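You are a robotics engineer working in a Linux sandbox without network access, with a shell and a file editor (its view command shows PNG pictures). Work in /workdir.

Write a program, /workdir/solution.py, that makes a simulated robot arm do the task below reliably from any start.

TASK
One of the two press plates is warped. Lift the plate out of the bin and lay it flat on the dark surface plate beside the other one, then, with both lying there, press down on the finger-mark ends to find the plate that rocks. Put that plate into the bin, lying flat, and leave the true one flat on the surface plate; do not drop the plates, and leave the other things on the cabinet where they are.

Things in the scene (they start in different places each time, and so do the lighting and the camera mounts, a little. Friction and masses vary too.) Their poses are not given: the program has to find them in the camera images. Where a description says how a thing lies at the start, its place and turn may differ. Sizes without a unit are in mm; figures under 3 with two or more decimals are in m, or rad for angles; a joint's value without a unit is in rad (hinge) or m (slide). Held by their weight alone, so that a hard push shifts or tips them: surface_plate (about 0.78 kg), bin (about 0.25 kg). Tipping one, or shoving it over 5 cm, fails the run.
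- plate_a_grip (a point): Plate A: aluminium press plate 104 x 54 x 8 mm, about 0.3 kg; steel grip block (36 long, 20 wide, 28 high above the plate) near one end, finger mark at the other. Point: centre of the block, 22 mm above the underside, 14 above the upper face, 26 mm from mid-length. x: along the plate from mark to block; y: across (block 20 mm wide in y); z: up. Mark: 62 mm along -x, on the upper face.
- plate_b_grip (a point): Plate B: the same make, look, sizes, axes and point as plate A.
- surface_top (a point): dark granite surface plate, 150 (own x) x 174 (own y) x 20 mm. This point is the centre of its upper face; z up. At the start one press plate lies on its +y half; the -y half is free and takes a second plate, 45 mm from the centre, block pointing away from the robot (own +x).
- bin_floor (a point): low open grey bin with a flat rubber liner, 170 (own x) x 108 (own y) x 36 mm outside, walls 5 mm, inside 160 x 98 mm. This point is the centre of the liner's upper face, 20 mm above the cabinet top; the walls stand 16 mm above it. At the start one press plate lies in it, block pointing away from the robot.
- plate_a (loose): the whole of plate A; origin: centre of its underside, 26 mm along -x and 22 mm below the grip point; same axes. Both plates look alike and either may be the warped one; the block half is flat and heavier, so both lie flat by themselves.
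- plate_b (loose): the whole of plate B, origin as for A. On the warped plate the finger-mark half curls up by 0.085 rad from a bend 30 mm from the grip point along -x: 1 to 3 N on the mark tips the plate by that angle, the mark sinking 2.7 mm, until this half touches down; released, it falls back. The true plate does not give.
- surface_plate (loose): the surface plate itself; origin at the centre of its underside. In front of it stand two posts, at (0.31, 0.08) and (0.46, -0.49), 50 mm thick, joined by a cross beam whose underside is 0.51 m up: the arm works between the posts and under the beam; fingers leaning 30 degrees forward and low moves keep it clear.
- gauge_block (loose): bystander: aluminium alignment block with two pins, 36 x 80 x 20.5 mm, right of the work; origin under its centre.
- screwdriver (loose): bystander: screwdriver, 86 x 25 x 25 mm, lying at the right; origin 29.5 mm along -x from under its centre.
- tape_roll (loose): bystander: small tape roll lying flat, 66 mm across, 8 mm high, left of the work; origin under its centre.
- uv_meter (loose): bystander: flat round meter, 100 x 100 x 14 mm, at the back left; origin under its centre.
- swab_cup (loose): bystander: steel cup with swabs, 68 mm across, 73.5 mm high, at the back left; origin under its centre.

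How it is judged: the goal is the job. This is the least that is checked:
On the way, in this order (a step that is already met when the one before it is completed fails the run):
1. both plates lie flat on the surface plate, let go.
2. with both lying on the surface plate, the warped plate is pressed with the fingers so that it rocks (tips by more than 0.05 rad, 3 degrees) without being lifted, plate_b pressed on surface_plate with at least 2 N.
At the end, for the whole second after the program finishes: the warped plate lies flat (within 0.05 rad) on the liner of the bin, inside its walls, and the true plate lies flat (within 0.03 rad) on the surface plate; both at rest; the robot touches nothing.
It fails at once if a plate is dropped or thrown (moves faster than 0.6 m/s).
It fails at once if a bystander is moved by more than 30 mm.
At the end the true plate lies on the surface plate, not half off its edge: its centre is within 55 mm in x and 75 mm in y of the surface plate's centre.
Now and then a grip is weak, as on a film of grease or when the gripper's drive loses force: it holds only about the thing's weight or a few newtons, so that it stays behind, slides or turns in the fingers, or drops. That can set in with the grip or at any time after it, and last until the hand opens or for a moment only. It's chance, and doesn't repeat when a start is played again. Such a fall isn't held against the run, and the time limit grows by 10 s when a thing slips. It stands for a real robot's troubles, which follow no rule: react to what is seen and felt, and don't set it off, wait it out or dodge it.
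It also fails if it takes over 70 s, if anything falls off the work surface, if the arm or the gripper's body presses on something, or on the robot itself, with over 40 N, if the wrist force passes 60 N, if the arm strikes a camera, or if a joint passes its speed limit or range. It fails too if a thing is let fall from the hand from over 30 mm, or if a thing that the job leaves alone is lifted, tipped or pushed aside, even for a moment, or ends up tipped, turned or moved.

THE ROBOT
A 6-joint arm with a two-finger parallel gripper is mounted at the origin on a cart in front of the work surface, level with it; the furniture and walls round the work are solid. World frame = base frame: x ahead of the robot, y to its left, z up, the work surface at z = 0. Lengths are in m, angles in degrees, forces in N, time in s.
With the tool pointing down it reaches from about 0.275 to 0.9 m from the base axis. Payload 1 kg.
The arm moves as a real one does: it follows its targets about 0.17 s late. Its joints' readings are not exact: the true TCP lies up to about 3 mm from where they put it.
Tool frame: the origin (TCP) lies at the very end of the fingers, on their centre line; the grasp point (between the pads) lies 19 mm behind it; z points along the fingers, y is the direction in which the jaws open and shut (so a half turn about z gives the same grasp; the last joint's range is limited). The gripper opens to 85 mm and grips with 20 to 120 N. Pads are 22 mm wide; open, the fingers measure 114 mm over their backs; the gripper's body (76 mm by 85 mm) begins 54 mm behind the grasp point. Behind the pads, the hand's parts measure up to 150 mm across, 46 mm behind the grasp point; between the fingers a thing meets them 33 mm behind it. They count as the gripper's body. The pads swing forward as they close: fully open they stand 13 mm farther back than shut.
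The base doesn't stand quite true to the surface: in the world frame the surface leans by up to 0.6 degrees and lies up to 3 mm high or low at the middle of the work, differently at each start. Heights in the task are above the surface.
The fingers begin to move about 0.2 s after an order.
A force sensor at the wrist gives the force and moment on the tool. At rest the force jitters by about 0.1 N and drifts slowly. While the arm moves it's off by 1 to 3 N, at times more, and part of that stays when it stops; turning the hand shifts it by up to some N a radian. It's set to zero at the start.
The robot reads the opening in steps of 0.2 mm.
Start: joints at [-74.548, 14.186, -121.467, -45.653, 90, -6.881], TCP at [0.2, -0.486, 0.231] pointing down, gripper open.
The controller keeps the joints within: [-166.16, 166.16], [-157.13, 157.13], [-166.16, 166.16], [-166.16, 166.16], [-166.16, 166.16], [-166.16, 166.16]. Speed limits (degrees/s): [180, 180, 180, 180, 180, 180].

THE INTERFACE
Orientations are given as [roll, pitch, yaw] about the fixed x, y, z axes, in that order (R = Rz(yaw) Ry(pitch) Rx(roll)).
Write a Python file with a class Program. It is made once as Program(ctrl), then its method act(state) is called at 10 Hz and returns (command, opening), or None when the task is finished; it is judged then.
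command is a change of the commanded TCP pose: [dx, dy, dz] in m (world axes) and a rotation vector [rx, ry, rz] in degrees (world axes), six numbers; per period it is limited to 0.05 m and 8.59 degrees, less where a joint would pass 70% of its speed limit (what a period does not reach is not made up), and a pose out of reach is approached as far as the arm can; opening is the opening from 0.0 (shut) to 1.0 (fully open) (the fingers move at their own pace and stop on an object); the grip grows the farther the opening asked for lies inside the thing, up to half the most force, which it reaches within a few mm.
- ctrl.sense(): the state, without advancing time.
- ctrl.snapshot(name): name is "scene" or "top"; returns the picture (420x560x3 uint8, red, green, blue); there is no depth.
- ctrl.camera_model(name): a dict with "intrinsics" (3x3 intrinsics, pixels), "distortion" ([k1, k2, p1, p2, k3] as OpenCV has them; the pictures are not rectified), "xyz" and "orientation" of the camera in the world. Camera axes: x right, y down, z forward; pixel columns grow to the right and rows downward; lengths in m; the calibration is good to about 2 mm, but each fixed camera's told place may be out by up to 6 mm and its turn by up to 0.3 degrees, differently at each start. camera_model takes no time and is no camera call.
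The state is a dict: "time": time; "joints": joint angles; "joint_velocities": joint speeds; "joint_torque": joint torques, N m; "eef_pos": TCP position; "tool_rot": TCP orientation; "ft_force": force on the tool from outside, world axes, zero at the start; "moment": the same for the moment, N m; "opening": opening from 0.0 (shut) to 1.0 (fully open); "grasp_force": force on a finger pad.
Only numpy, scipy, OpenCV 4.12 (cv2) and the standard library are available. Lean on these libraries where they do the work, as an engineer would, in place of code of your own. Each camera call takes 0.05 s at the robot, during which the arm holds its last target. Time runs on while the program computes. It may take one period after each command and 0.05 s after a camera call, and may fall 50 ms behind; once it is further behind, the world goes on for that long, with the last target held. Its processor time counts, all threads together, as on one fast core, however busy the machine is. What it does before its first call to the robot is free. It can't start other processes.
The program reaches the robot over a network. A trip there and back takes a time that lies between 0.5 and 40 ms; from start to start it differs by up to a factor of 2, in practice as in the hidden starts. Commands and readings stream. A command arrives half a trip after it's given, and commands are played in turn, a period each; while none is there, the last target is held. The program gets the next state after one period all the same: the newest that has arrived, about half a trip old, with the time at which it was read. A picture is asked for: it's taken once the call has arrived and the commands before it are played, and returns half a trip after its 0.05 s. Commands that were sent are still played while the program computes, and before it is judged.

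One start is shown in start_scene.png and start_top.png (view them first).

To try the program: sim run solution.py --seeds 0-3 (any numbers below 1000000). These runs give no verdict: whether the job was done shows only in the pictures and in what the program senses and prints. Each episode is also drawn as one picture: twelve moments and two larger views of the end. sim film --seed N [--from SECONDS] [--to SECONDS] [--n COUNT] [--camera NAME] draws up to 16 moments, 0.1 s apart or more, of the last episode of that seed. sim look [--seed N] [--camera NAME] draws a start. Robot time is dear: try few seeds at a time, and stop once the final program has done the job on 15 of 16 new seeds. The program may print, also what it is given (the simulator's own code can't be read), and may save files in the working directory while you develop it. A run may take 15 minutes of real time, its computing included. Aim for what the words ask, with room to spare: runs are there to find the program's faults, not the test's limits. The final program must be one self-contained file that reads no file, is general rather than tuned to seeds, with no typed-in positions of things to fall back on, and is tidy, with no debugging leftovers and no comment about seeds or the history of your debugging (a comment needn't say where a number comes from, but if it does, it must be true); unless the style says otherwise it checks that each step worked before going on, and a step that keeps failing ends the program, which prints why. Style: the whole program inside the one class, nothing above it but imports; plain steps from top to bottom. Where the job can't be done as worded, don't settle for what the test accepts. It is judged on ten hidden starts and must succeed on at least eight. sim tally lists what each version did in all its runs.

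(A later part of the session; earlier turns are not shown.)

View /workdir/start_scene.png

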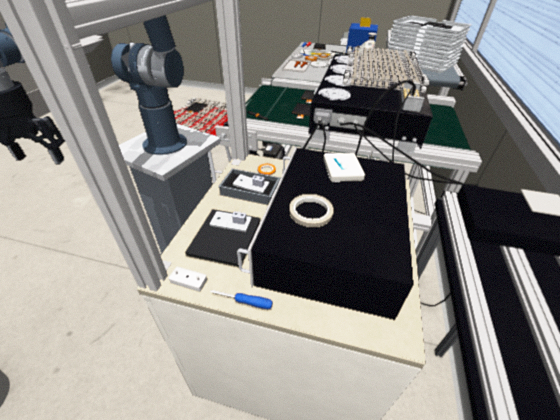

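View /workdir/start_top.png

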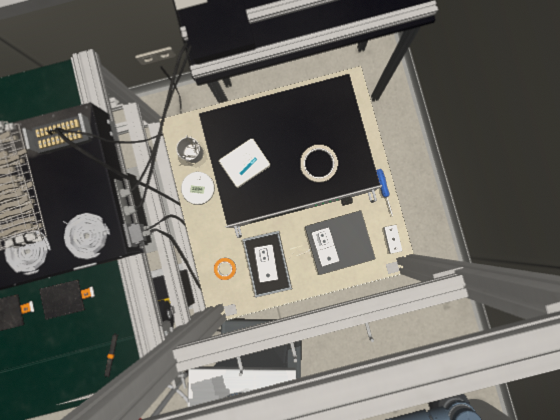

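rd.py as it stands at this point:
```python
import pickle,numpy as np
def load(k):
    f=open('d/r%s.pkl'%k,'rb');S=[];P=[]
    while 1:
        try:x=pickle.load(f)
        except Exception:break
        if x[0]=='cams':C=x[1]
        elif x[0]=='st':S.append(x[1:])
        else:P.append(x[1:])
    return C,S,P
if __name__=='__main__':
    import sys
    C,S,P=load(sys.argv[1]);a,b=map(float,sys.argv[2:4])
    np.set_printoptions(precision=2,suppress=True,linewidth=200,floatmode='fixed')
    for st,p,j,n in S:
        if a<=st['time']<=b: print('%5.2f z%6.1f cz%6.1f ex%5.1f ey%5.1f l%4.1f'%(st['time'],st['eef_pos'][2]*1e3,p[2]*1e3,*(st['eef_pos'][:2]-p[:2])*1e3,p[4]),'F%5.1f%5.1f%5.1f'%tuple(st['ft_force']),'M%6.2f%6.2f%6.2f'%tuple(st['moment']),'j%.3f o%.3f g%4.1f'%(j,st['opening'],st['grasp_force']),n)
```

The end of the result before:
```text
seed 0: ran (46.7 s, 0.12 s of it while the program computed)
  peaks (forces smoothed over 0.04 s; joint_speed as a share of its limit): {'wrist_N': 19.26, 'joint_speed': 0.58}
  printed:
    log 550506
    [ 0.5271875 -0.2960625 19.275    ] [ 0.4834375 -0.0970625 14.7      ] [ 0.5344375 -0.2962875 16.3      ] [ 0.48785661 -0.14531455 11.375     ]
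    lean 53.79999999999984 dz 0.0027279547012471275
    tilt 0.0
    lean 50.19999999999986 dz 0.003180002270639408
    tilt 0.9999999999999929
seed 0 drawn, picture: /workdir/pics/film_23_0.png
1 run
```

View /workdir/pics/film_23_0.png

```bash
cd /workdir; python3 rd.py 550506 5 35
```

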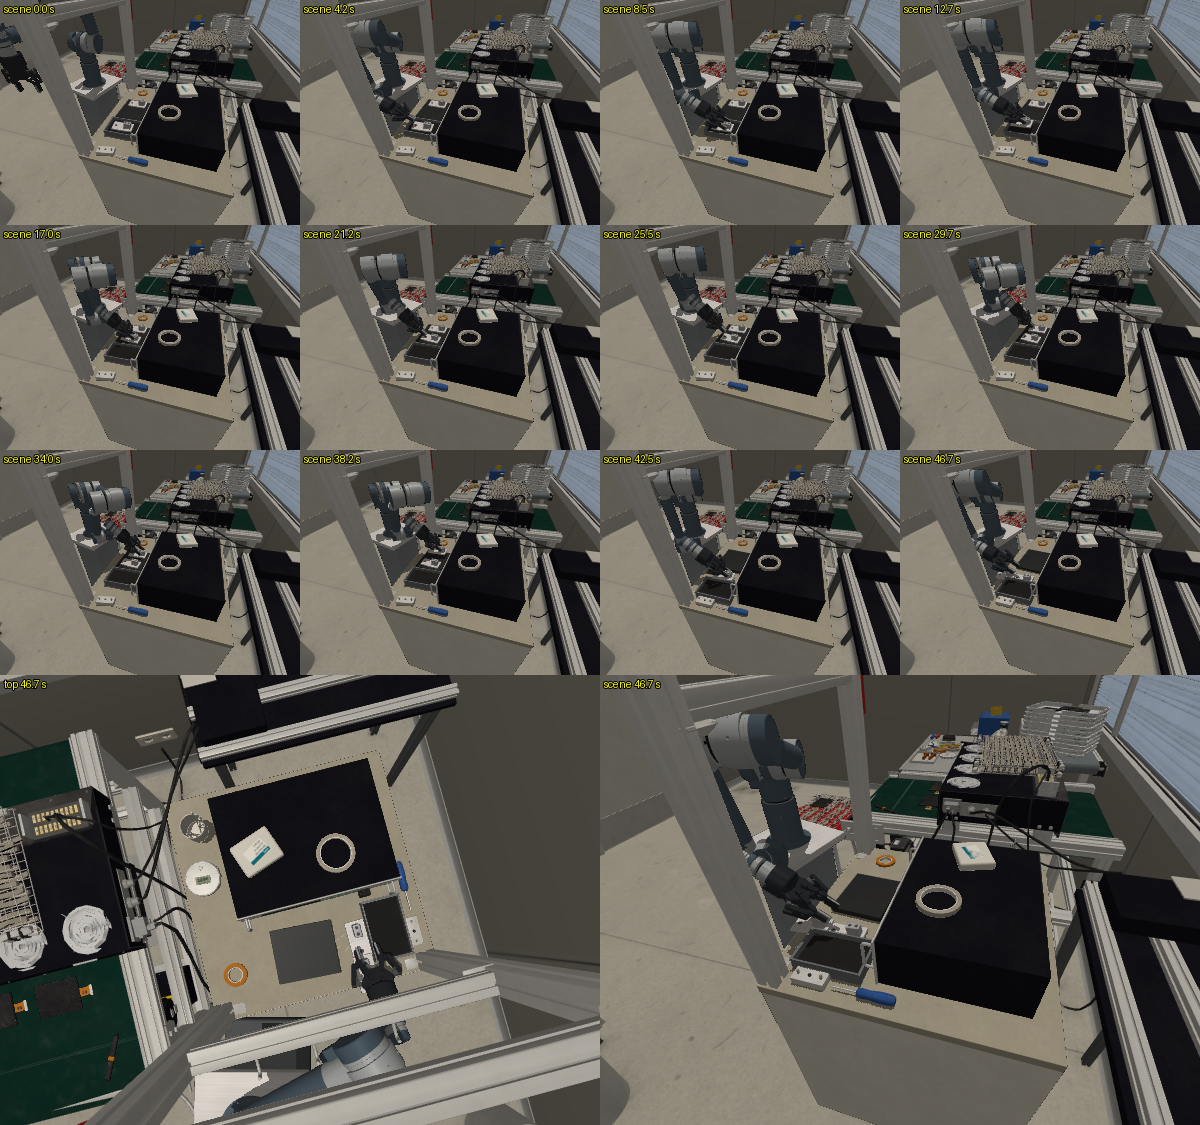

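```text
 5.06 z  64.2 cz  53.6 ex -0.5 ey  0.5 l57.4 F -4.6 -4.4 -5.2 M -0.36  0.83 -0.01 j0.000 o0.000 g 0.0 move
 5.16 z  61.0 cz  50.2 ex -0.4 ey  0.4 l56.6 F -5.7 -4.6 -5.8 M -0.35  0.83 -0.00 j0.000 o0.000 g 0.0 move
 5.26 z  57.3 cz  47.4 ex -0.4 ey  0.4 l56.0 F -4.5 -4.5 -4.4 M -0.35  0.82 -0.01 j0.000 o0.000 g 0.0 move
 5.36 z  53.7 cz  45.6 ex -0.4 ey  0.4 l55.6 F -4.9 -3.7 -4.3 M -0.35  0.82 -0.01 j0.000 o0.000 g 0.0 move
 5.46 z  50.5 cz  45.0 ex -0.4 ey  0.4 l55.5 F -5.3 -4.3 -4.2 M -0.35  0.82 -0.01 j0.000 o0.000 g 0.0 move
 5.56 z  48.1 cz  45.0 ex -0.4 ey  0.4 l55.5 F -4.6 -3.9 -4.0 M -0.35  0.82 -0.01 j0.000 o0.000 g 0.0 wait
 5.66 z  46.6 cz  45.0 ex -0.4 ey  0.4 l55.5 F -4.7 -3.8 -4.5 M -0.35  0.81 -0.00 j0.000 o0.000 g 0.0 wait
 5.76 z  46.0 cz  45.0 ex -0.4 ey  0.3 l55.5 F -4.8 -4.2 -4.4 M -0.34  0.81  0.00 j0.000 o0.000 g 0.0 wait
 5.86 z  45.8 cz  45.0 ex -0.4 ey  0.2 l55.5 F -4.9 -3.9 -4.5 M -0.35  0.82 -0.00 j0.000 o0.000 g 0.0 wait
 5.96 z  45.7 cz  45.0 ex -0.4 ey  0.2 l55.5 F -4.9 -3.8 -4.7 M -0.35  0.81 -0.00 j0.000 o0.000 g 0.0 wait
 6.06 z  45.7 cz  48.6 ex -0.5 ey  0.2 l56.3 F -4.8 -3.9 -4.5 M -0.36  0.80 -0.00 j0.500 o0.000 g 0.0 transfer/move
 6.31 z  45.7 cz  58.8 ex -1.7 ey -0.2 l58.4 F -5.0 -3.9 -4.6 M -0.35  0.81  0.00 j0.500 o0.000 g 0.0 transfer/move
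 6.41 z  46.6 cz  69.2 ex -4.5 ey -0.7 l60.3 F -5.1 -4.0 -4.7 M -0.35  0.82 -0.00 j0.500 o0.000 g 0.0 transfer/move
 6.51 z  51.8 cz  69.9 ex -9.1 ey -1.4 l60.0 F -6.8 -4.3 -5.5 M -0.35  0.84  0.01 j0.500 o0.112 g 0.0 transfer/move
 6.61 z  60.3 cz  68.6 ex-18.7 ey -5.0 l59.0 F -5.6 -3.9 -4.6 M -0.35  0.83  0.02 j0.500 o0.287 g 0.0 transfer/move
 6.71 z  66.1 cz  64.8 ex-30.0 ey-10.4 l57.3 F -4.3 -3.8 -3.7 M -0.35  0.83  0.01 j0.500 o0.463 g 0.0 transfer/move
 6.81 z  68.4 cz  58.9 ex-37.1 ey-13.7 l55.4 F -4.9 -4.9 -4.8 M -0.35  0.84  0.00 j0.500 o0.500 g 0.0 transfer/move
 6.91 z  67.1 cz  53.3 ex-36.2 ey-13.2 l53.8 F -6.2 -3.3 -3.6 M -0.36  0.84 -0.00 j0.500 o0.500 g 0.0 transfer/move
 7.01 z  64.9 cz  51.0 ex-26.6 ey -9.6 l53.8 F -5.2 -4.3 -3.4 M -0.34  0.80 -0.01 j0.500 o0.500 g 0.0 transfer/move
 7.11 z  60.1 cz  51.0 ex-14.4 ey -4.9 l53.8 F -5.0 -3.0 -4.1 M -0.35  0.82 -0.00 j0.500 o0.500 g 0.0 transfer/wait
 7.21 z  57.0 cz  51.0 ex -5.7 ey -1.7 l53.8 F -4.6 -3.5 -3.9 M -0.35  0.76 -0.00 j0.500 o0.500 g 0.0 transfer/wait
 7.31 z  53.6 cz  51.0 ex -2.3 ey -0.3 l53.8 F -4.6 -3.8 -4.6 M -0.34  0.80 -0.00 j0.500 o0.500 g 0.0 transfer/wait
 7.41 z  52.3 cz  51.0 ex -1.3 ey -0.1 l53.8 F -5.3 -3.8 -4.3 M -0.35  0.80 -0.01 j0.500 o0.500 g 0.0 transfer/wait
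 7.51 z  51.8 cz  50.0 ex -0.9 ey -0.1 l53.8 F -5.2 -3.9 -4.6 M -0.34  0.80 -0.00 j0.500 o0.500 g 0.0 transfer/touch
 7.76 z  51.4 cz  49.0 ex -0.6 ey  0.2 l53.8 F -5.0 -3.8 -4.5 M -0.34  0.80 -0.00 j0.500 o0.500 g 0.0 transfer/touch
 7.86 z  50.9 cz  48.0 ex -0.5 ey  0.2 l53.8 F -4.7 -4.0 -4.1 M -0.35  0.78  0.00 j0.500 o0.500 g 0.0 transfer/touch
 7.96 z  49.9 cz  47.0 ex -0.6 ey  0.4 l53.8 F -5.1 -3.9 -4.5 M -0.35  0.80 -0.00 j0.500 o0.500 g 0.0 transfer/touch
 8.06 z  48.6 cz  46.0 ex -0.6 ey  0.4 l53.8 F -4.9 -3.8 -4.7 M -0.35  0.79  0.00 j0.500 o0.500 g 0.0 transfer/touch
 8.16 z  47.4 cz  45.0 ex -0.6 ey  0.5 l53.8 F -5.4 -4.0 -4.3 M -0.34  0.79  0.00 j0.500 o0.500 g 0.0 transfer/touch
 8.26 z  46.2 cz  44.0 ex -0.6 ey  0.5 l53.8 F -4.7 -4.2 -4.4 M -0.35  0.80 -0.00 j0.500 o0.500 g 0.0 transfer/touch
 8.36 z  45.7 cz  43.0 ex -0.6 ey  0.5 l53.8 F -5.3 -4.7 -4.1 M -0.35  0.79 -0.00 j0.500 o0.500 g 0.0 transfer/touch
 8.46 z  44.8 cz  42.0 ex -0.5 ey  0.4 l53.8 F -5.3 -3.9 -4.1 M -0.34  0.79  0.00 j0.500 o0.500 g 0.0 transfer/touch
 8.56 z  43.9 cz  41.0 ex -0.5 ey  0.4 l53.8 F -5.0 -4.2 -4.2 M -0.34  0.80  0.01 j0.500 o0.500 g 0.0 transfer/touch
 8.66 z  43.0 cz  40.0 ex -0.5 ey  0.4 l53.8 F -5.1 -4.6 -4.7 M -0.35  0.79 -0.00 j0.500 o0.500 g 0.0 transfer/touch
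 8.76 z  42.1 cz  39.0 ex -0.5 ey  0.4 l53.8 F -4.5 -3.7 -4.3 M -0.34  0.79  0.00 j0.500 o0.500 g 0.0 transfer/touch
 8.86 z  41.1 cz  38.0 ex -0.5 ey  0.4 l53.8 F -5.3 -4.0 -4.9 M -0.35  0.79 -0.00 j0.500 o0.500 g 0.0 transfer/touch
 8.96 z  40.1 cz  37.0 ex -0.5 ey  0.4 l53.8 F -5.2 -4.4 -4.3 M -0.35  0.80  0.00 j0.500 o0.500 g 0.0 transfer/touch
 9.06 z  39.1 cz  36.0 ex -0.5 ey  0.4 l53.8 F -5.5 -4.3 -4.3 M -0.35  0.80 -0.00 j0.500 o0.500 g 0.0 transfer/touch
 9.16 z  38.1 cz  35.0 ex -0.5 ey  0.4 l53.8 F -5.0 -4.0 -4.3 M -0.34  0.80 -0.01 j0.500 o0.500 g 0.0 transfer/touch
 9.26 z  37.9 cz  34.0 ex -0.4 ey  0.4 l53.8 F -7.0 -4.2 -1.9 M -0.19  0.70  0.12 j0.500 o0.500 g 1.2 transfer/touch
 9.36 z  37.8 cz  34.0 ex -0.1 ey  0.4 l53.8 F -7.6 -4.1  0.4 M -0.03  0.46  0.14 j0.500 o0.500 g 2.4 transfer/wait
 9.46 z  37.7 cz  34.0 ex  0.2 ey  0.5 l53.8 F -8.4 -4.5  3.0 M  0.15  0.20  0.18 j0.500 o0.500 g 3.6 transfer/wait
 9.56 z  37.7 cz  34.0 ex  0.4 ey  0.5 l53.8 F -8.4 -4.3  3.9 M  0.22  0.10  0.21 j0.500 o0.500 g 4.1 transfer/wait
 9.66 z  37.7 cz  35.1 ex  0.4 ey  0.5 l53.8 F -8.7 -4.5  4.2 M  0.25  0.06  0.23 j0.500 o0.500 g 4.3 transfer/move
 9.76 z  37.7 cz  37.9 ex  0.5 ey  0.5 l53.8 F -8.8 -4.4  4.2 M  0.26  0.05  0.23 j0.500 o0.500 g 4.3 transfer/move
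 9.86 z  37.7 cz  40.6 ex  0.5 ey  0.5 l53.8 F -9.0 -4.3  4.1 M  0.26  0.06  0.24 j0.500 o0.500 g 4.3 transfer/move
 9.96 z  37.8 cz  41.7 ex  0.5 ey  0.4 l53.8 F -8.5 -3.6  2.4 M  0.26  0.21  0.31 j0.500 o0.500 g 3.6 transfer/move
10.06 z  38.0 cz  41.7 ex  0.2 ey  0.3 l53.8 F -3.9 -2.7 -3.3 M -0.17  0.51  0.02 j0.500 o0.500 g 0.6 transfer/wait
10.16 z  38.8 cz  41.7 ex -0.6 ey  0.0 l53.8 F -5.4 -3.5 -4.9 M -0.35  0.81 -0.01 j0.500 o0.500 g 0.0 transfer/wait
10.26 z  40.4 cz  41.7 ex -0.4 ey  0.2 l53.8 F -5.5 -3.8 -4.7 M -0.34  0.79 -0.00 j0.500 o0.500 g 0.0 transfer/wait
10.36 z  41.1 cz  41.7 ex -0.5 ey  0.2 l53.8 F -5.0 -4.4 -4.6 M -0.34  0.79 -0.01 j0.150 o0.500 g 0.0 transfer/wait
10.46 z  41.4 cz  41.7 ex -0.6 ey  0.1 l53.8 F -5.1 -4.2 -4.6 M -0.35  0.80 -0.01 j0.150 o0.500 g 0.0 transfer/wait
10.56 z  41.7 cz  41.7 ex -0.4 ey  0.4 l53.8 F -5.1 -3.9 -4.4 M -0.34  0.79  0.00 j0.150 o0.500 g 0.0 transfer/wait
10.66 z  41.8 cz  41.7 ex -0.4 ey  0.4 l53.8 F -4.6 -4.3 -4.4 M -0.35  0.80 -0.00 j0.150 o0.388 g 0.0 transfer/wait
10.76 z  42.1 cz  41.7 ex -0.4 ey  0.5 l53.8 F -5.4 -4.2 -3.0 M -0.25  0.79  0.06 j0.150 o0.221 g61.7 transfer/wait
10.86 z  42.1 cz  41.7 ex -0.4 ey  0.5 l53.8 F -5.0 -4.0 -4.2 M -0.25  0.78  0.01 j0.150 o0.221 g62.3 transfer/wait
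10.96 z  42.1 cz  41.7 ex -0.4 ey  0.5 l53.8 F -5.5 -4.1 -3.9 M -0.25  0.80  0.02 j0.150 o0.221 g62.4 transfer/wait
11.06 z  42.1 cz  41.7 ex -0.4 ey  0.5 l53.8 F -5.2 -4.2 -4.0 M -0.26  0.79  0.03 j0.150 o0.221 g62.3 transfer/wait
11.16 z  42.1 cz  41.7 ex -0.4 ey  0.5 l53.8 F -5.6 -4.0 -3.9 M -0.25  0.80  0.01 j0.150 o0.221 g62.3 transfer/wait
11.26 z  42.1 cz  41.7 ex -0.4 ey  0.5 l53.8 F -5.5 -4.2 -3.9 M -0.25  0.80  0.02 j0.150 o0.221 g62.3 transfer/wait
11.36 z  42.1 cz  43.4 ex -0.4 ey  0.5 l53.8 F -5.5 -4.0 -4.0 M -0.25  0.80  0.02 j0.150 o0.221 g62.3 transfer/move
11.62 z  42.1 cz  48.0 ex -0.4 ey  0.5 l53.8 F -5.5 -4.0 -4.1 M -0.25  0.80  0.02 j0.150 o0.221 g62.3 transfer/move
11.72 z  42.1 cz  54.2 ex -0.5 ey  0.6 l53.8 F -4.3 -4.4 -6.1 M -0.41  0.90 -0.07 j0.150 o0.221 g62.0 transfer/move
11.82 z  43.2 cz  62.9 ex -0.6 ey  0.8 l55.5 F -5.7 -4.5 -8.1 M -0.50  1.27  0.01 j0.150 o0.221 g61.9 transfer/move
11.92 z  48.9 cz  69.2 ex  0.2 ey  1.0 l56.7 F -4.0 -4.5 -7.2 M -0.51  1.25 -0.01 j0.150 o0.221 g62.0 transfer/move
12.02 z  55.9 cz  71.6 ex  1.1 ey  2.2 l57.2 F -4.5 -4.1 -8.2 M -0.46  1.18  0.04 j0.150 o0.221 g62.0 transfer/move
12.12 z  62.4 cz  71.6 ex  0.4 ey  1.4 l57.2 F -4.7 -4.4 -7.1 M -0.50  1.22 -0.00 j0.150 o0.221 g62.0 transfer/wait
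12.22 z  67.7 cz  71.6 ex -0.1 ey  0.8 l57.2 F -4.9 -4.3 -7.1 M -0.49  1.23  0.00 j0.150 o0.221 g62.0 transfer/wait
12.32 z  70.0 cz  71.6 ex -0.4 ey  0.5 l57.2 F -4.8 -3.6 -7.9 M -0.50  1.25  0.00 j0.150 o0.221 g62.0 transfer/wait
12.42 z  71.0 cz  71.6 ex -0.5 ey  0.5 l57.2 F -5.3 -3.4 -7.8 M -0.51  1.26 -0.00 j0.150 o0.221 g62.0 transfer/wait
12.52 z  71.4 cz  71.6 ex -0.5 ey  0.5 l57.2 F -4.8 -3.5 -7.9 M -0.50  1.26  0.00 j0.150 o0.221 g62.0 transfer/wait
12.62 z  71.5 cz  71.0 ex  0.0 ey -2.1 l56.8 F -4.8 -3.7 -7.6 M -0.50  1.26 -0.00 j0.150 o0.221 g62.0 transfer/move
12.87 z  71.9 cz  69.5 ex  1.8 ey -9.6 l55.7 F -4.7 -3.9 -7.9 M -0.52  1.26 -0.01 j0.150 o0.221 g62.0 transfer/move
12.97 z  72.1 cz  67.2 ex  3.8 ey-20.8 l54.1 F -4.0 -4.1 -6.9 M -0.49  1.22 -0.01 j0.150 o0.221 g62.0 transfer/move
13.07 z  70.9 cz  66.7 ex  6.2 ey-32.6 l53.8 F -4.2 -4.4 -7.7 M -0.55  1.26 -0.08 j0.150 o0.221 g62.0 transfer/move
13.17 z  69.6 cz  66.7 ex  9.3 ey-39.6 l53.8 F -5.1 -4.6 -7.5 M -0.52  1.30 -0.04 j0.150 o0.221 g61.9 transfer/move
13.27 z  71.7 cz  66.7 ex 12.3 ey-44.0 l53.8 F -5.6 -3.1 -6.8 M -0.46  1.12 -0.06 j0.150 o0.221 g61.9 transfer/move
13.37 z  70.8 cz  66.7 ex 12.8 ey-44.4 l53.8 F -4.4 -3.5 -8.8 M -0.45  1.26 -0.03 j0.150 o0.221 g61.9 transfer/move
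13.47 z  70.4 cz  66.7 ex 11.9 ey-40.5 l53.8 F -6.0 -3.3 -6.3 M -0.41  1.25 -0.02 j0.150 o0.221 g61.9 transfer/move
13.57 z  70.2 cz  66.7 ex  9.9 ey-32.7 l53.8 F -5.4 -2.7 -8.1 M -0.37  1.25 -0.01 j0.150 o0.221 g61.9 transfer/move
13.67 z  70.2 cz  66.7 ex  6.9 ey-21.7 l53.8 F -4.7 -3.5 -7.6 M -0.33  1.26  0.01 j0.150 o0.221 g61.9 transfer/move
13.77 z  70.2 cz  66.7 ex  4.0 ey-11.1 l53.8 F -5.4 -3.3 -6.0 M -0.32  1.27  0.02 j0.150 o0.221 g61.9 transfer/wait
13.87 z  70.3 cz  66.7 ex  2.1 ey -4.6 l53.8 F -5.5 -3.2 -7.1 M -0.29  1.25  0.03 j0.150 o0.221 g61.9 transfer/wait
13.97 z  69.5 cz  66.7 ex  0.9 ey -1.9 l53.8 F -5.5 -3.3 -6.8 M -0.30  1.28  0.01 j0.150 o0.221 g61.9 transfer/wait
14.07 z  68.7 cz  65.1 ex  0.3 ey -0.8 l53.8 F -4.7 -2.9 -7.2 M -0.31  1.27 -0.01 j0.150 o0.221 g61.9 transfer/move
14.32 z  67.5 cz  60.9 ex -0.3 ey  0.0 l53.8 F -4.9 -3.4 -7.2 M -0.33  1.25 -0.02 j0.150 o0.221 g62.0 transfer/move
14.42 z  66.6 cz  55.6 ex -0.6 ey  0.4 l53.8 F -4.4 -3.6 -7.2 M -0.32  1.24 -0.03 j0.150 o0.221 g62.0 transfer/move
14.52 z  63.8 cz  51.4 ex -1.2 ey  1.1 l53.8 F -4.7 -2.8 -6.8 M -0.31  1.25 -0.00 j0.150 o0.221 g62.0 transfer/move
14.62 z  59.7 cz  49.7 ex -1.0 ey  0.8 l53.8 F -4.8 -3.9 -7.4 M -0.33  1.25 -0.02 j0.150 o0.221 g62.0 transfer/move
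14.72 z  55.1 cz  49.7 ex -0.9 ey  0.6 l53.8 F -4.8 -4.0 -7.6 M -0.32  1.26 -0.01 j0.150 o0.221 g62.0 transfer/wait
14.82 z  51.8 cz  49.7 ex -0.8 ey  0.6 l53.8 F -5.0 -3.2 -7.2 M -0.33  1.27 -0.02 j0.150 o0.221 g62.0 transfer/wait
14.92 z  50.5 cz  49.7 ex -0.7 ey  0.5 l53.8 F -4.6 -3.9 -7.8 M -0.32  1.27 -0.02 j0.150 o0.221 g62.0 transfer/wait
15.02 z  50.3 cz  49.7 ex -0.6 ey  0.4 l53.8 F -4.9 -3.7 -7.6 M -0.33  1.26 -0.03 j0.150 o0.221 g62.0 transfer/wait
15.12 z  50.2 cz  48.7 ex -0.5 ey  0.4 l53.8 F -4.7 -3.5 -7.4 M -0.32  1.25 -0.02 j0.150 o0.221 g62.0 transfer/touch
15.22 z  50.1 cz  47.7 ex -0.5 ey  0.4 l53.8 F -4.6 -3.5 -7.4 M -0.32  1.25 -0.03 j0.150 o0.221 g62.0 transfer/touch
15.32 z  49.7 cz  46.7 ex -0.5 ey  0.3 l53.8 F -4.8 -3.7 -7.5 M -0.32  1.25 -0.02 j0.150 o0.221 g62.0 transfer/touch
15.42 z  48.8 cz  45.7 ex -0.5 ey  0.4 l53.8 F -5.0 -3.8 -7.1 M -0.33  1.26 -0.01 j0.150 o0.221 g62.0 transfer/touch
15.52 z  47.8 cz  44.7 ex -0.5 ey  0.4 l53.8 F -5.2 -3.7 -7.4 M -0.33  1.26 -0.02 j0.150 o0.221 g62.0 transfer/touch
15.62 z  46.8 cz  43.7 ex -0.5 ey  0.4 l53.8 F -4.1 -3.7 -7.2 M -0.32  1.26 -0.02 j0.150 o0.221 g62.0 transfer/touch
15.72 z  45.9 cz  42.7 ex -0.5 ey  0.4 l53.8 F -4.3 -3.4 -7.1 M -0.32  1.25 -0.02 j0.150 o0.221 g62.0 transfer/touch
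15.82 z  44.9 cz  41.7 ex -0.5 ey  0.4 l53.8 F -4.5 -3.5 -7.4 M -0.32  1.26 -0.02 j0.150 o0.221 g62.0 transfer/touch
15.92 z  43.9 cz  40.7 ex -0.5 ey  0.4 l53.8 F -4.4 -3.3 -7.7 M -0.32  1.26 -0.02 j0.150 o0.221 g62.0 transfer/touch
16.02 z  42.9 cz  39.7 ex -0.5 ey  0.4 l53.8 F -4.9 -3.5 -7.4 M -0.32  1.26 -0.01 j0.150 o0.221 g62.0 transfer/touch
16.12 z  42.7 cz  38.7 ex -0.3 ey  0.5 l53.8 F -4.9 -3.5 -4.7 M -0.21  0.98 -0.02 j0.150 o0.221 g62.2 transfer/touch
16.22 z  42.8 cz  38.7 ex -0.1 ey  0.7 l53.8 F -5.5 -3.9 -1.5 M -0.08  0.62 -0.02 j0.150 o0.221 g62.6 transfer/wait
16.32 z  42.8 cz  38.7 ex  0.2 ey  0.8 l53.8 F -6.1 -4.1  2.5 M  0.05  0.17 -0.06 j0.150 o0.221 g63.0 transfer/wait
16.42 z  42.8 cz  38.7 ex  0.3 ey  0.9 l53.8 F -6.5 -4.5  4.2 M  0.12  0.02 -0.04 j0.150 o0.221 g63.1 transfer/wait
16.52 z  42.8 cz  38.7 ex  0.4 ey  0.9 l53.8 F -6.7 -3.9  4.7 M  0.14 -0.01 -0.02 j0.160 o0.221 g63.2 transfer
16.77 z  42.8 cz  38.7 ex  0.4 ey  0.9 l53.8 F -6.7 -4.1  4.6 M  0.17 -0.02 -0.01 j0.170 o0.221 g63.2 transfer
16.87 z  42.8 cz  38.7 ex  0.4 ey  0.9 l53.8 F -6.5 -4.0  4.5 M  0.16 -0.02 -0.02 j0.180 o0.221 g63.2 transfer
16.97 z  42.8 cz  38.7 ex  0.4 ey  1.0 l53.8 F -6.6 -4.2  4.5 M  0.16 -0.03 -0.02 j0.190 o0.221 g63.2 transfer
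17.07 z  42.8 cz  38.7 ex  0.4 ey  1.0 l53.8 F -6.5 -4.2  4.5 M  0.15 -0.02 -0.01 j0.200 o0.221 g63.2 transfer
17.17 z  42.8 cz  38.7 ex  0.4 ey  0.9 l53.8 F -6.5 -4.0  4.7 M  0.16 -0.02 -0.02 j0.210 o0.221 g63.2 transfer
17.27 z  42.8 cz  38.7 ex  0.4 ey  0.9 l53.8 F -6.5 -3.9  4.5 M  0.16 -0.03 -0.01 j0.220 o0.221 g63.2 transfer
17.37 z  42.9 cz  38.7 ex  0.4 ey  0.9 l53.8 F -6.5 -4.0  4.5 M  0.15 -0.03 -0.02 j0.230 o0.221 g63.2 transfer
17.47 z  42.8 cz  38.7 ex  0.4 ey  1.0 l53.8 F -6.4 -4.2  4.6 M  0.16 -0.04 -0.02 j0.240 o0.221 g63.2 transfer
17.57 z  42.8 cz  38.7 ex  0.4 ey  1.0 l53.8 F -6.2 -3.9  4.0 M  0.15 -0.05 -0.03 j0.250 o0.223 g55.7 transfer
17.67 z  42.8 cz  38.7 ex  0.5 ey  1.0 l53.8 F -4.9 -4.0  3.4 M  0.11 -0.13 -0.09 j0.260 o0.231 g17.4 transfer
17.77 z  40.1 cz  38.7 ex -0.3 ey  0.3 l53.8 F -5.4 -3.2 -4.5 M -0.22  0.83 -0.00 j0.270 o0.239 g 0.0 transfer
17.87 z  40.0 cz  38.7 ex -0.3 ey  0.4 l53.8 F -4.7 -2.8 -4.6 M -0.22  0.84  0.01 j0.500 o0.250 g 0.0 transfer/wait
17.97 z  39.9 cz  38.7 ex -0.3 ey  0.3 l53.8 F -4.9 -3.2 -4.1 M -0.24  0.82 -0.02 j0.500 o0.260 g 0.0 transfer/wait
18.07 z  39.7 cz  38.7 ex -0.3 ey  0.3 l53.8 F -4.5 -3.2 -3.7 M -0.24  0.75 -0.05 j0.500 o0.271 g 0.1 transfer/wait
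18.17 z  39.3 cz  38.7 ex -0.4 ey  0.3 l53.8 F -4.7 -3.5 -4.5 M -0.24  0.82 -0.03 j0.500 o0.383 g 0.0 transfer/wait
18.27 z  39.2 cz  38.7 ex -0.3 ey  0.3 l53.8 F -4.7 -3.5 -4.5 M -0.24  0.81 -0.03 j0.500 o0.500 g 0.0 transfer/wait
18.37 z  39.2 cz  39.8 ex  1.5 ey  0.7 l53.8 F -4.7 -3.6 -4.2 M -0.23  0.82 -0.02 j0.500 o0.500 g 0.0 transfer/move
18.62 z  39.0 cz  43.0 ex  6.6 ey  1.8 l53.8 F -4.7 -3.5 -4.2 M -0.24  0.81 -0.03 j0.500 o0.500 g 0.0 transfer/move
18.72 z  38.8 cz  47.8 ex 14.2 ey  3.7 l53.8 F -4.3 -3.7 -4.2 M -0.25  0.81 -0.04 j0.500 o0.500 g 0.0 transfer/move
18.82 z  38.4 cz  53.7 ex 20.8 ey  6.8 l53.8 F -3.9 -1.5 -4.2 M -0.21  0.72 -0.01 j0.500 o0.500 g 0.2 transfer/move
18.92 z  41.7 cz  60.0 ex 25.2 ey  7.5 l53.8 F -3.4 -3.1 -4.7 M -0.24  0.81 -0.02 j0.500 o0.500 g 0.0 transfer/move
19.02 z  47.5 cz  65.9 ex 27.1 ey  7.0 l53.8 F -4.5 -4.3 -5.4 M -0.24  0.81 -0.02 j0.500 o0.500 g 0.0 transfer/move
19.12 z  53.5 cz  70.8 ex 25.7 ey  6.2 l53.8 F -5.6 -4.0 -3.5 M -0.23  0.82 -0.01 j0.500 o0.500 g 0.0 transfer/move
< truncated lines 132-146 >
...0.0 touch
20.88 z  48.6 cz  47.0 ex -0.5 ey  0.4 l45.0 F -5.2 -4.0 -3.8 M -0.23  0.75 -0.01 j0.000 o0.000 g 0.0 touch
20.98 z  47.9 cz  46.5 ex -0.6 ey  0.4 l45.0 F -5.1 -3.9 -4.2 M -0.23  0.76 -0.01 j0.000 o0.000 g 0.0 touch
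21.07 z  47.3 cz  46.0 ex -0.6 ey  0.5 l45.0 F -5.1 -3.8 -4.0 M -0.23  0.76 -0.01 j0.000 o0.000 g 0.0 touch
21.18 z  46.7 cz  45.5 ex -0.6 ey  0.5 l45.0 F -5.4 -3.8 -3.7 M -0.23  0.76 -0.00 j0.000 o0.000 g 0.0 touch
21.27 z  46.0 cz  45.0 ex -0.6 ey  0.5 l45.0 F -5.3 -3.4 -3.6 M -0.23  0.75 -0.00 j0.000 o0.000 g 0.0 touch
21.38 z  45.4 cz  44.5 ex -0.7 ey  0.5 l45.0 F -5.6 -3.6 -3.7 M -0.23  0.76  0.00 j0.000 o0.000 g 0.0 touch
21.48 z  45.3 cz  44.0 ex -0.6 ey  0.5 l45.0 F -5.5 -3.5 -3.6 M -0.23  0.76 -0.00 j0.000 o0.000 g 0.0 touch
21.57 z  44.9 cz  43.5 ex -0.5 ey  0.4 l45.0 F -5.5 -3.2 -3.9 M -0.23  0.76  0.00 j0.000 o0.000 g 0.0 touch
21.68 z  44.5 cz  43.0 ex -0.5 ey  0.4 l45.0 F -5.5 -3.5 -4.0 M -0.23  0.76 -0.00 j0.000 o0.000 g 0.0 touch
21.77 z  44.1 cz  42.5 ex -0.5 ey  0.4 l45.0 F -5.3 -3.3 -3.9 M -0.22  0.75 -0.01 j0.000 o0.000 g 0.0 touch
21.88 z  43.6 cz  42.0 ex -0.5 ey  0.4 l45.0 F -5.4 -3.7 -4.0 M -0.23  0.76  0.00 j0.000 o0.000 g 0.0 touch
21.98 z  43.2 cz  41.5 ex -0.5 ey  0.4 l45.0 F -5.5 -3.5 -3.6 M -0.23  0.76 -0.01 j0.000 o0.000 g 0.0 touch
22.07 z  42.7 cz  41.0 ex -0.5 ey  0.4 l45.0 F -5.4 -3.7 -3.7 M -0.23  0.75  0.00 j0.000 o0.000 g 0.0 touch
22.18 z  42.2 cz  40.5 ex -0.5 ey  0.4 l45.0 F -5.5 -3.5 -3.9 M -0.23  0.76 -0.01 j0.000 o0.000 g 0.0 touch
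22.27 z  41.7 cz  40.0 ex -0.5 ey  0.4 l45.0 F -5.6 -3.5 -3.8 M -0.22  0.76 -0.00 j0.000 o0.000 g 0.0 touch
22.38 z  41.2 cz  39.5 ex -0.5 ey  0.4 l45.0 F -5.3 -3.1 -3.8 M -0.22  0.76  0.00 j0.000 o0.000 g 0.0 touch
22.48 z  40.8 cz  39.0 ex -0.5 ey  0.4 l45.0 F -5.6 -3.5 -3.2 M -0.21  0.73  0.01 j0.000 o0.000 g 0.3 touch
22.57 z  40.7 cz  38.5 ex -0.4 ey  0.4 l45.0 F -6.4 -3.4 -2.1 M -0.20  0.67  0.01 j0.000 o0.000 g 0.7 touch
22.68 z  40.1 cz  38.0 ex -0.4 ey  0.4 l45.0 F -6.3 -4.0 -2.3 M -0.20  0.66 -0.00 j0.000 o0.000 g 0.8 touch
22.77 z  39.5 cz  37.5 ex -0.4 ey  0.3 l45.0 F -6.2 -3.9 -2.4 M -0.19  0.66  0.00 j0.000 o-0.000 g 0.8 touch
22.88 z  38.9 cz  37.0 ex -0.4 ey  0.4 l45.0 F -6.1 -3.2 -2.2 M -0.20  0.65  0.00 j0.000 o0.000 g 0.8 touch
22.98 z  38.3 cz  36.5 ex -0.5 ey  0.4 l45.0 F -6.5 -3.5 -2.2 M -0.20  0.64 -0.01 j0.000 o0.000 g 0.9 touch
23.07 z  38.0 cz  36.0 ex -0.4 ey  0.4 l45.0 F -6.4 -4.0 -1.0 M -0.18  0.57 -0.01 j0.000 o0.000 g 1.2 touch
23.18 z  38.0 cz  35.5 ex -0.2 ey  0.4 l45.0 F -6.9 -3.7  0.0 M -0.15  0.41  0.01 j0.000 o-0.000 g 2.0 touch
23.27 z  38.0 cz  35.5 ex -0.1 ey  0.4 l45.0 F -7.0 -3.8  1.8 M -0.10  0.22  0.00 j0.000 o-0.000 g 2.9 wait
23.38 z  37.9 cz  35.5 ex  0.1 ey  0.5 l45.0 F -7.2 -3.7  3.1 M -0.08  0.07  0.01 j0.000 o-0.000 g 3.5 wait
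23.48 z  37.9 cz  35.5 ex  0.2 ey  0.5 l45.0 F -7.3 -4.0  3.7 M -0.04  0.01  0.02 j0.000 o-0.000 g 3.8 wait
23.57 z  37.9 cz  35.5 ex  0.2 ey  0.5 l45.0 F -7.3 -3.7  4.0 M -0.04 -0.00  0.02 j0.000 o-0.000 g 3.9 wait
23.68 z  37.9 cz  35.5 ex  0.3 ey  0.5 l45.0 F -7.4 -3.9  4.1 M -0.03 -0.02  0.03 j0.000 o-0.000 g 3.9 wait
23.77 z  37.9 cz  35.5 ex  0.3 ey  0.5 l45.0 F -7.3 -3.7  4.1 M -0.04 -0.02  0.03 j0.000 o-0.000 g 4.0 wait
23.88 z  37.9 cz  35.5 ex  0.3 ey  0.5 l45.0 F -7.4 -3.7  4.5 M -0.03 -0.01  0.03 j0.000 o-0.000 g 4.0 wait
23.98 z  37.9 cz  35.5 ex  0.3 ey  0.5 l45.0 F -7.4 -3.9  4.0 M -0.03 -0.01  0.03 j0.000 o-0.000 g 4.0 wait
24.07 z  37.9 cz  36.1 ex  0.3 ey  0.5 l45.0 F -7.3 -3.7  3.9 M -0.03 -0.01  0.02 j0.000 o-0.000 g 4.0 move
24.32 z  37.9 cz  37.8 ex  0.3 ey  0.5 l45.0 F -7.3 -3.8  4.1 M -0.03 -0.02  0.03 j0.000 o-0.000 g 4.0 move
24.43 z  37.9 cz  40.6 ex  0.3 ey  0.5 l45.0 F -7.3 -3.8  4.1 M -0.03 -0.02  0.02 j0.000 o-0.000 g 4.0 move
24.52 z  37.9 cz  44.2 ex  0.3 ey  0.5 l45.0 F -7.4 -3.8  4.0 M -0.03  0.00  0.04 j0.000 o-0.000 g 3.9 move
24.62 z  38.1 cz  48.5 ex  0.1 ey  0.2 l45.0 F -4.3 -3.3 -2.4 M -0.16  0.47 -0.00 j0.000 o0.000 g 0.7 move
24.73 z  40.6 cz  53.0 ex -0.3 ey  0.3 l45.0 F -5.9 -3.4 -2.9 M -0.18  0.50 -0.01 j0.000 o0.000 g 0.6 move
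24.82 z  43.9 cz  57.5 ex -0.7 ey  0.2 l45.0 F -5.8 -3.5 -5.5 M -0.26  0.79 -0.01 j0.000 o0.000 g 0.0 move
24.93 z  48.7 cz  61.7 ex -0.6 ey  0.1 l45.0 F -5.7 -3.5 -4.5 M -0.24  0.77 -0.01 j0.000 o0.000 g 0.0 move
25.02 z  53.5 cz  65.4 ex -0.5 ey  0.2 l45.0 F -5.0 -3.9 -4.8 M -0.22  0.76 -0.00 j0.000 o0.000 g 0.0 move
25.12 z  58.0 cz  68.2 ex -0.5 ey  0.1 l45.0 F -5.8 -3.9 -4.4 M -0.24  0.77 -0.01 j0.000 o0.000 g 0.0 move
25.23 z  62.2 cz  69.9 ex -0.5 ey  0.2 l45.0 F -4.7 -4.5 -4.0 M -0.23  0.77 -0.00 j0.000 o0.000 g 0.0 move
25.32 z  65.7 cz  70.5 ex -0.4 ey  0.3 l45.0 F -5.9 -3.7 -3.8 M -0.22  0.76 -0.00 j0.000 o0.000 g 0.0 move
25.43 z  68.3 cz  70.5 ex  1.4 ey -4.2 l45.0 F -5.4 -3.6 -4.6 M -0.23  0.75 -0.01 j0.000 o0.000 g 0.0 move
25.52 z  69.8 cz  70.5 ex  6.1 ey-17.0 l45.0 F -4.9 -4.1 -4.3 M -0.23  0.74 -0.01 j0.000 o0.000 g 0.0 move
25.62 z  69.5 cz  70.5 ex 10.6 ey-33.6 l45.0 F -5.6 -4.9 -5.5 M -0.29  0.84 -0.04 j0.000 o0.000 g 0.0 move
25.73 z  72.2 cz  70.4 ex 13.5 ey-46.4 l45.0 F -6.8 -4.2 -3.5 M -0.26  0.73 -0.04 j0.000 o0.000 g 0.0 move
25.82 z  72.0 cz  70.3 ex 12.0 ey-50.0 l44.0 F -6.0 -4.7 -3.9 M -0.25  0.76 -0.02 j0.000 o0.000 g 0.0 move
25.93 z  71.5 cz  70.2 ex  8.3 ey-44.4 l42.4 F -5.8 -3.8 -4.3 M -0.25  0.76 -0.00 j0.000 o0.000 g 0.0 move
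26.02 z  70.8 cz  70.0 ex  4.5 ey-32.0 l41.7 F -6.7 -4.3 -3.9 M -0.24  0.76  0.02 j0.000 o0.000 g 0.0 move
26.12 z  70.7 cz  62.2 ex -0.6 ey-18.5 l41.6 F -4.6 -4.4 -2.9 M -0.24  0.76  0.03 j0.000 o0.000 g 0.0 move
26.23 z  71.0 cz  52.3 ex -5.4 ey -8.9 l41.8 F -6.7 -4.0 -3.4 M -0.25  0.73  0.03 j0.000 o0.000 g 0.0 move
26.32 z  67.9 cz  49.0 ex -6.7 ey -3.2 l41.9 F -6.4 -3.9 -3.3 M -0.25  0.74  0.04 j0.000 o0.000 g 0.0 move
26.43 z  60.4 cz  49.0 ex -4.7 ey -0.7 l41.9 F -5.2 -4.6 -4.0 M -0.27  0.72  0.00 j0.000 o0.000 g 0.0 wait
26.52 z  53.4 cz  49.0 ex -2.6 ey  0.0 l41.9 F -5.7 -3.1 -4.6 M -0.28  0.73  0.00 j0.000 o0.000 g 0.0 wait
26.62 z  50.5 cz  49.0 ex -1.4 ey  0.3 l41.9 F -6.2 -3.8 -3.7 M -0.28  0.73  0.01 j0.000 o0.000 g 0.0 wait
26.73 z  49.7 cz  49.0 ex -0.9 ey  0.3 l41.9 F -6.0 -4.1 -3.7 M -0.28  0.73  0.00 j0.000 o0.000 g 0.0 wait
26.82 z  49.5 cz  49.0 ex -0.7 ey  0.3 l41.9 F -6.2 -4.2 -3.8 M -0.27  0.73  0.01 j0.000 o0.000 g 0.0 wait
26.93 z  49.5 cz  48.5 ex -0.6 ey  0.3 l41.9 F -6.1 -3.9 -3.8 M -0.27  0.73  0.01 j0.000 o0.000 g 0.0 touch
27.18 z  49.3 cz  48.0 ex -0.5 ey  0.4 l41.9 F -5.9 -4.1 -3.7 M -0.27  0.73  0.00 j0.000 o0.000 g 0.0 touch
27.27 z  49.1 cz  47.5 ex -0.5 ey  0.4 l41.9 F -5.7 -4.1 -3.9 M -0.27  0.72  0.00 j0.000 o0.000 g 0.0 touch
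27.38 z  48.7 cz  47.0 ex -0.5 ey  0.4 l41.9 F -5.8 -3.9 -4.0 M -0.27  0.73  0.01 j0.000 o0.000 g 0.0 touch
27.48 z  48.2 cz  46.5 ex -0.5 ey  0.4 l41.9 F -6.0 -3.7 -3.7 M -0.27  0.73  0.00 j0.000 o0.000 g 0.0 touch
27.57 z  47.7 cz  46.0 ex -0.5 ey  0.4 l41.9 F -5.9 -3.7 -3.6 M -0.26  0.73  0.01 j0.000 o0.000 g 0.0 touch
27.68 z  47.2 cz  45.5 ex -0.5 ey  0.4 l41.9 F -6.0 -3.8 -4.0 M -0.27  0.72  0.01 j0.000 o0.000 g 0.0 touch
27.77 z  46.7 cz  45.0 ex -0.5 ey  0.4 l41.9 F -6.0 -3.9 -3.7 M -0.26  0.73  0.01 j0.000 o0.000 g 0.0 touch
27.88 z  46.2 cz  44.5 ex -0.5 ey  0.4 l41.9 F -6.0 -4.2 -3.6 M -0.27  0.73  0.01 j0.000 o0.000 g 0.0 touch
27.98 z  45.7 cz  44.0 ex -0.5 ey  0.4 l41.9 F -6.1 -3.9 -3.9 M -0.27  0.73  0.01 j0.000 o0.000 g 0.0 touch
28.07 z  45.2 cz  43.5 ex -0.5 ey  0.4 l41.9 F -5.9 -3.9 -3.2 M -0.27  0.73  0.01 j0.000 o0.000 g 0.0 touch
28.18 z  44.7 cz  43.0 ex -0.5 ey  0.4 l41.9 F -5.8 -3.9 -3.7 M -0.27  0.73  0.01 j0.000 o0.000 g 0.0 touch
28.27 z  44.2 cz  42.5 ex -0.5 ey  0.4 l41.9 F -6.2 -3.9 -3.8 M -0.27  0.73  0.01 j0.000 o0.000 g 0.0 touch
28.38 z  43.7 cz  42.0 ex -0.5 ey  0.4 l41.9 F -5.6 -3.9 -3.5 M -0.27  0.73  0.01 j0.000 o0.000 g 0.0 touch
28.48 z  43.2 cz  41.5 ex -0.5 ey  0.4 l41.9 F -6.1 -4.2 -3.7 M -0.27  0.73  0.01 j0.000 o0.000 g 0.0 touch
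28.57 z  42.7 cz  41.0 ex -0.5 ey  0.4 l41.9 F -5.3 -4.0 -3.7 M -0.26  0.72  0.01 j0.000 o0.000 g 0.0 touch
28.68 z  42.2 cz  40.5 ex -0.5 ey  0.4 l41.9 F -5.6 -4.0 -3.4 M -0.26  0.72  0.01 j0.000 o0.000 g 0.0 touch
28.77 z  41.7 cz  40.0 ex -0.5 ey  0.4 l41.9 F -5.9 -3.7 -3.7 M -0.26  0.72  0.01 j0.000 o0.000 g 0.0 touch
28.88 z  41.2 cz  39.5 ex -0.5 ey  0.4 l41.9 F -6.1 -4.0 -3.8 M -0.27  0.72  0.01 j0.000 o0.000 g 0.0 touch
28.98 z  40.7 cz  39.0 ex -0.5 ey  0.4 l41.9 F -5.4 -3.4 -3.5 M -0.27  0.73  0.00 j0.000 o0.000 g 0.0 touch
29.07 z  40.2 cz  38.5 ex -0.5 ey  0.4 l41.9 F -5.5 -4.0 -3.6 M -0.26  0.72  0.01 j0.000 o0.000 g 0.0 touch
29.18 z  39.7 cz  38.0 ex -0.5 ey  0.3 l41.9 F -5.6 -4.2 -3.6 M -0.27  0.73  0.01 j0.000 o0.000 g 0.0 touch
29.27 z  39.2 cz  37.5 ex -0.5 ey  0.4 l41.9 F -5.9 -4.1 -3.6 M -0.27  0.72  0.00 j0.000 o0.000 g 0.0 touch
29.38 z  38.7 cz  37.0 ex -0.5 ey  0.3 l41.9 F -6.0 -4.1 -3.6 M -0.26  0.72  0.01 j0.000 o0.000 g 0.0 touch
29.48 z  38.2 cz  36.5 ex -0.5 ey  0.4 l41.9 F -5.6 -3.8 -3.8 M -0.26  0.72  0.00 j0.000 o0.000 g 0.0 touch
29.57 z  38.1 cz  36.0 ex -0.4 ey  0.4 l41.9 F -6.9 -4.1 -2.2 M -0.23  0.67  0.02 j0.000 o0.000 g 0.8 touch
29.68 z  38.1 cz  35.5 ex -0.2 ey  0.4 l41.9 F -7.1 -4.2 -0.7 M -0.19  0.50  0.01 j0.000 o-0.000 g 1.6 touch
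29.77 z  38.0 cz  35.5 ex -0.1 ey  0.5 l41.9 F -7.4 -4.0  1.6 M -0.15  0.30  0.00 j0.000 o-0.000 g 2.6 wait
29.88 z  38.0 cz  35.5 ex  0.1 ey  0.5 l41.9 F -7.5 -4.1  3.0 M -0.11  0.14  0.00 j0.000 o-0.000 g 3.5 wait
29.98 z  38.0 cz  35.5 ex  0.2 ey  0.6 l41.9 F -7.6 -4.0  3.8 M -0.08  0.07  0.01 j0.000 o-0.000 g 3.8 wait
30.07 z  38.0 cz  35.5 ex  0.2 ey  0.6 l41.9 F -7.6 -4.3  4.1 M -0.07  0.05  0.02 j0.000 o-0.000 g 3.9 wait
30.18 z  38.0 cz  35.5 ex  0.2 ey  0.6 l41.9 F -7.6 -4.2  4.1 M -0.06  0.04  0.01 j0.000 o-0.000 g 3.9 wait
30.27 z  38.0 cz  35.5 ex  0.3 ey  0.6 l41.9 F -7.7 -4.3  4.3 M -0.06  0.04  0.02 j0.000 o-0.000 g 3.9 wait
30.38 z  38.0 cz  35.5 ex  0.3 ey  0.6 l41.9 F -7.7 -4.2  4.1 M -0.06  0.05  0.02 j0.000 o-0.000 g 3.9 wait
30.48 z  38.0 cz  35.5 ex  0.2 ey  0.6 l41.9 F -7.8 -4.3  4.0 M -0.07  0.05  0.02 j0.000 o-0.000 g 3.9 wait
30.57 z  38.0 cz  36.1 ex  0.3 ey  0.6 l41.5 F -7.8 -4.4  4.1 M -0.07  0.05  0.02 j0.000 o-0.000 g 3.9 move
30.83 z  38.0 cz  37.8 ex  0.2 ey  0.6 l41.5 F -7.6 -4.2  4.1 M -0.06  0.05  0.02 j0.000 o-0.000 g 3.9 move
30.93 z  38.0 cz  40.6 ex  0.3 ey  0.6 l41.6 F -8.0 -4.7  4.9 M -0.08 -0.01 -0.01 j0.000 o-0.000 g 4.3 move
31.03 z  38.0 cz  44.2 ex  0.5 ey  0.5 l41.8 F -6.8 -3.7  0.9 M -0.05  0.25  0.07 j0.000 o-0.000 g 2.4 move
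31.13 z  38.1 cz  48.5 ex -0.0 ey  0.3 l41.9 F -5.1 -4.1 -3.0 M -0.20  0.53  0.01 j0.000 o0.000 g 0.3 move
31.23 z  40.3 cz  53.0 ex -0.6 ey  0.4 l41.9 F -5.1 -3.1 -4.1 M -0.26  0.73  0.01 j0.000 o0.000 g 0.0 move
31.33 z  44.4 cz  57.5 ex -0.5 ey  0.6 l41.9 F -5.9 -4.0 -3.4 M -0.27  0.73  0.00 j0.000 o0.000 g 0.0 move
31.43 z  49.0 cz  61.7 ex -0.4 ey  1.0 l41.9 F -6.1 -4.9 -3.4 M -0.28  0.73  0.00 j0.000 o0.000 g 0.0 move
31.53 z  53.7 cz  65.4 ex -0.3 ey  1.2 l41.9 F -5.3 -3.7 -3.1 M -0.26  0.73  0.01 j0.000 o0.000 g 0.0 move
31.63 z  58.3 cz  68.2 ex -0.2 ey  1.1 l41.9 F -5.9 -3.1 -3.5 M -0.26  0.73  0.01 j0.000 o0.000 g 0.0 move
31.73 z  62.3 cz  69.9 ex -0.3 ey  0.8 l41.9 F -5.8 -3.1 -3.1 M -0.27  0.72  0.01 j0.000 o0.000 g 0.0 move
31.83 z  65.8 cz  70.5 ex -0.4 ey  0.6 l41.9 F -5.7 -3.2 -4.0 M -0.27  0.72  0.01 j0.000 o0.000 g 0.0 move
31.93 z  68.3 cz  70.5 ex  0.1 ey  0.6 l42.8 F -6.1 -4.2 -4.1 M -0.27  0.72  0.01 j0.500 o0.000 g 0.0 transfer/move
32.03 z  69.9 cz  70.4 ex  1.1 ey  0.9 l42.6 F -5.7 -3.7 -3.3 M -0.28  0.71  0.00 j0.500 o0.000 g 0.0 transfer/move
32.13 z  70.4 cz  70.1 ex  1.4 ey  0.7 l42.6 F -5.8 -3.9 -3.6 M -0.28  0.71 -0.01 j0.500 o0.000 g 0.0 transfer/move
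32.23 z  71.0 cz  69.0 ex -1.3 ey -0.3 l42.8 F -5.9 -3.9 -4.1 M -0.27  0.74  0.02 j0.500 o0.112 g 0.0 transfer/move
32.33 z  70.9 cz  65.7 ex-11.5 ey -3.0 l44.1 F -6.0 -4.0 -4.0 M -0.26  0.74  0.02 j0.500 o0.287 g 0.0 transfer/move
32.43 z  70.1 cz  60.9 ex-26.8 ey -6.4 l46.1 F -6.5 -3.8 -3.6 M -0.25  0.76  0.04 j0.500 o0.463 g 0.0 transfer/move
32.53 z  68.2 cz  55.9 ex-38.2 ey-10.6 l48.2 F -6.5 -3.6 -3.4 M -0.28  0.76  0.00 j0.500 o0.500 g 0.0 transfer/move
32.63 z  64.6 cz  52.3 ex-39.8 ey-11.3 l49.8 F -5.0 -4.8 -3.1 M -0.27  0.75 -0.00 j0.500 o0.500 g 0.0 transfer/move
32.73 z  60.0 cz  51.0 ex-30.7 ey -8.9 l50.4 F -4.8 -3.6 -3.9 M -0.27  0.75  0.00 j0.500 o0.500 g 0.0 transfer/move
32.83 z  55.7 cz  51.0 ex-17.4 ey -5.3 l50.4 F -4.7 -4.5 -4.2 M -0.28  0.77 -0.00 j0.500 o0.500 g 0.0 transfer/wait
32.93 z  52.7 cz  51.0 ex -8.2 ey -2.5 l50.4 F -4.8 -4.7 -5.0 M -0.28  0.77 -0.01 j0.500 o0.500 g 0.0 transfer/wait
33.03 z  51.6 cz  51.0 ex -3.7 ey -1.1 l50.4 F -5.2 -3.7 -4.4 M -0.28  0.79 -0.01 j0.500 o0.500 g 0.0 transfer/wait
33.13 z  51.4 cz  51.0 ex -1.9 ey -0.4 l50.4 F -4.7 -3.5 -4.6 M -0.27  0.79 -0.00 j0.500 o0.500 g 0.0 transfer/wait
33.23 z  51.4 cz  50.0 ex -1.2 ey -0.1 l50.4 F -4.8 -3.7 -4.1 M -0.28  0.79 -0.01 j0.500 o0.500 g 0.0 transfer/touch
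33.48 z  51.4 cz  49.0 ex -0.6 ey  0.3 l50.4 F -5.1 -3.4 -4.1 M -0.27  0.79 -0.00 j0.500 o0.500 g 0.0 transfer/touch
33.58 z  51.0 cz  48.0 ex -0.5 ey  0.3 l50.4 F -5.2 -3.8 -4.1 M -0.28  0.79 -0.00 j0.500 o0.500 g 0.0 transfer/touch
33.68 z  50.0 cz  47.0 ex -0.5 ey  0.4 l50.4 F -4.9 -3.7 -4.0 M -0.28  0.78 -0.01 j0.500 o0.500 g 0.0 transfer/touch
33.78 z  48.9 cz  46.0 ex -0.5 ey  0.4 l50.4 F -4.8 -4.0 -4.1 M -0.28  0.79 -0.01 j0.500 o0.500 g 0.0 transfer/touch
33.88 z  47.9 cz  45.0 ex -0.5 ey  0.4 l50.4 F -5.0 -4.1 -3.9 M -0.27  0.78 -0.01 j0.500 o0.500 g 0.0 transfer/touch
33.98 z  47.0 cz  44.0 ex -0.5 ey  0.4 l50.4 F -5.1 -3.9 -3.8 M -0.28  0.79 -0.01 j0.500 o0.500 g 0.0 transfer/touch
34.08 z  46.1 cz  43.0 ex -0.5 ey  0.4 l50.4 F -5.0 -3.9 -3.7 M -0.28  0.78 -0.01 j0.500 o0.500 g 0.0 transfer/touch
34.18 z  45.1 cz  42.0 ex -0.5 ey  0.4 l50.4 F -5.3 -3.8 -4.3 M -0.28  0.78 -0.01 j0.500 o0.500 g 0.0 transfer/touch
34.28 z  44.1 cz  41.0 ex -0.5 ey  0.4 l50.4 F -5.3 -3.7 -3.9 M -0.28  0.78 -0.01 j0.500 o0.500 g 0.0 transfer/touch
34.38 z  43.1 cz  40.0 ex -0.5 ey  0.4 l50.4 F -5.2 -4.0 -3.9 M -0.28  0.78 -0.01 j0.500 o0.500 g 0.0 transfer/touch
34.48 z  42.1 cz  39.0 ex -0.5 ey  0.4 l50.4 F -4.9 -3.8 -4.2 M -0.28  0.78 -0.01 j0.500 o0.500 g 0.0 transfer/touch
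34.58 z  41.1 cz  38.0 ex -0.5 ey  0.4 l50.4 F -5.2 -4.2 -4.2 M -0.28  0.78 -0.01 j0.500 o0.500 g 0.0 transfer/touch
34.68 z  40.2 cz  37.0 ex -0.5 ey  0.4 l50.4 F -5.1 -3.8 -3.8 M -0.27  0.78 -0.01 j0.500 o0.500 g 0.0 transfer/touch
34.78 z  39.2 cz  36.0 ex -0.5 ey  0.4 l50.4 F -4.8 -3.4 -3.9 M -0.28  0.78 -0.01 j0.500 o0.500 g 0.0 transfer/touch
34.88 z  38.4 cz  35.0 ex -0.4 ey  0.4 l50.4 F -5.7 -3.6 -2.7 M -0.25  0.70 -0.02 j0.500 o0.500 g 0.5 transfer/touch
34.98 z  38.3 cz  35.0 ex -0.3 ey  0.5 l50.4 F -6.1 -4.6 -0.7 M -0.14  0.42 -0.03 j0.500 o0.500 g 1.8 transfer/wait
```

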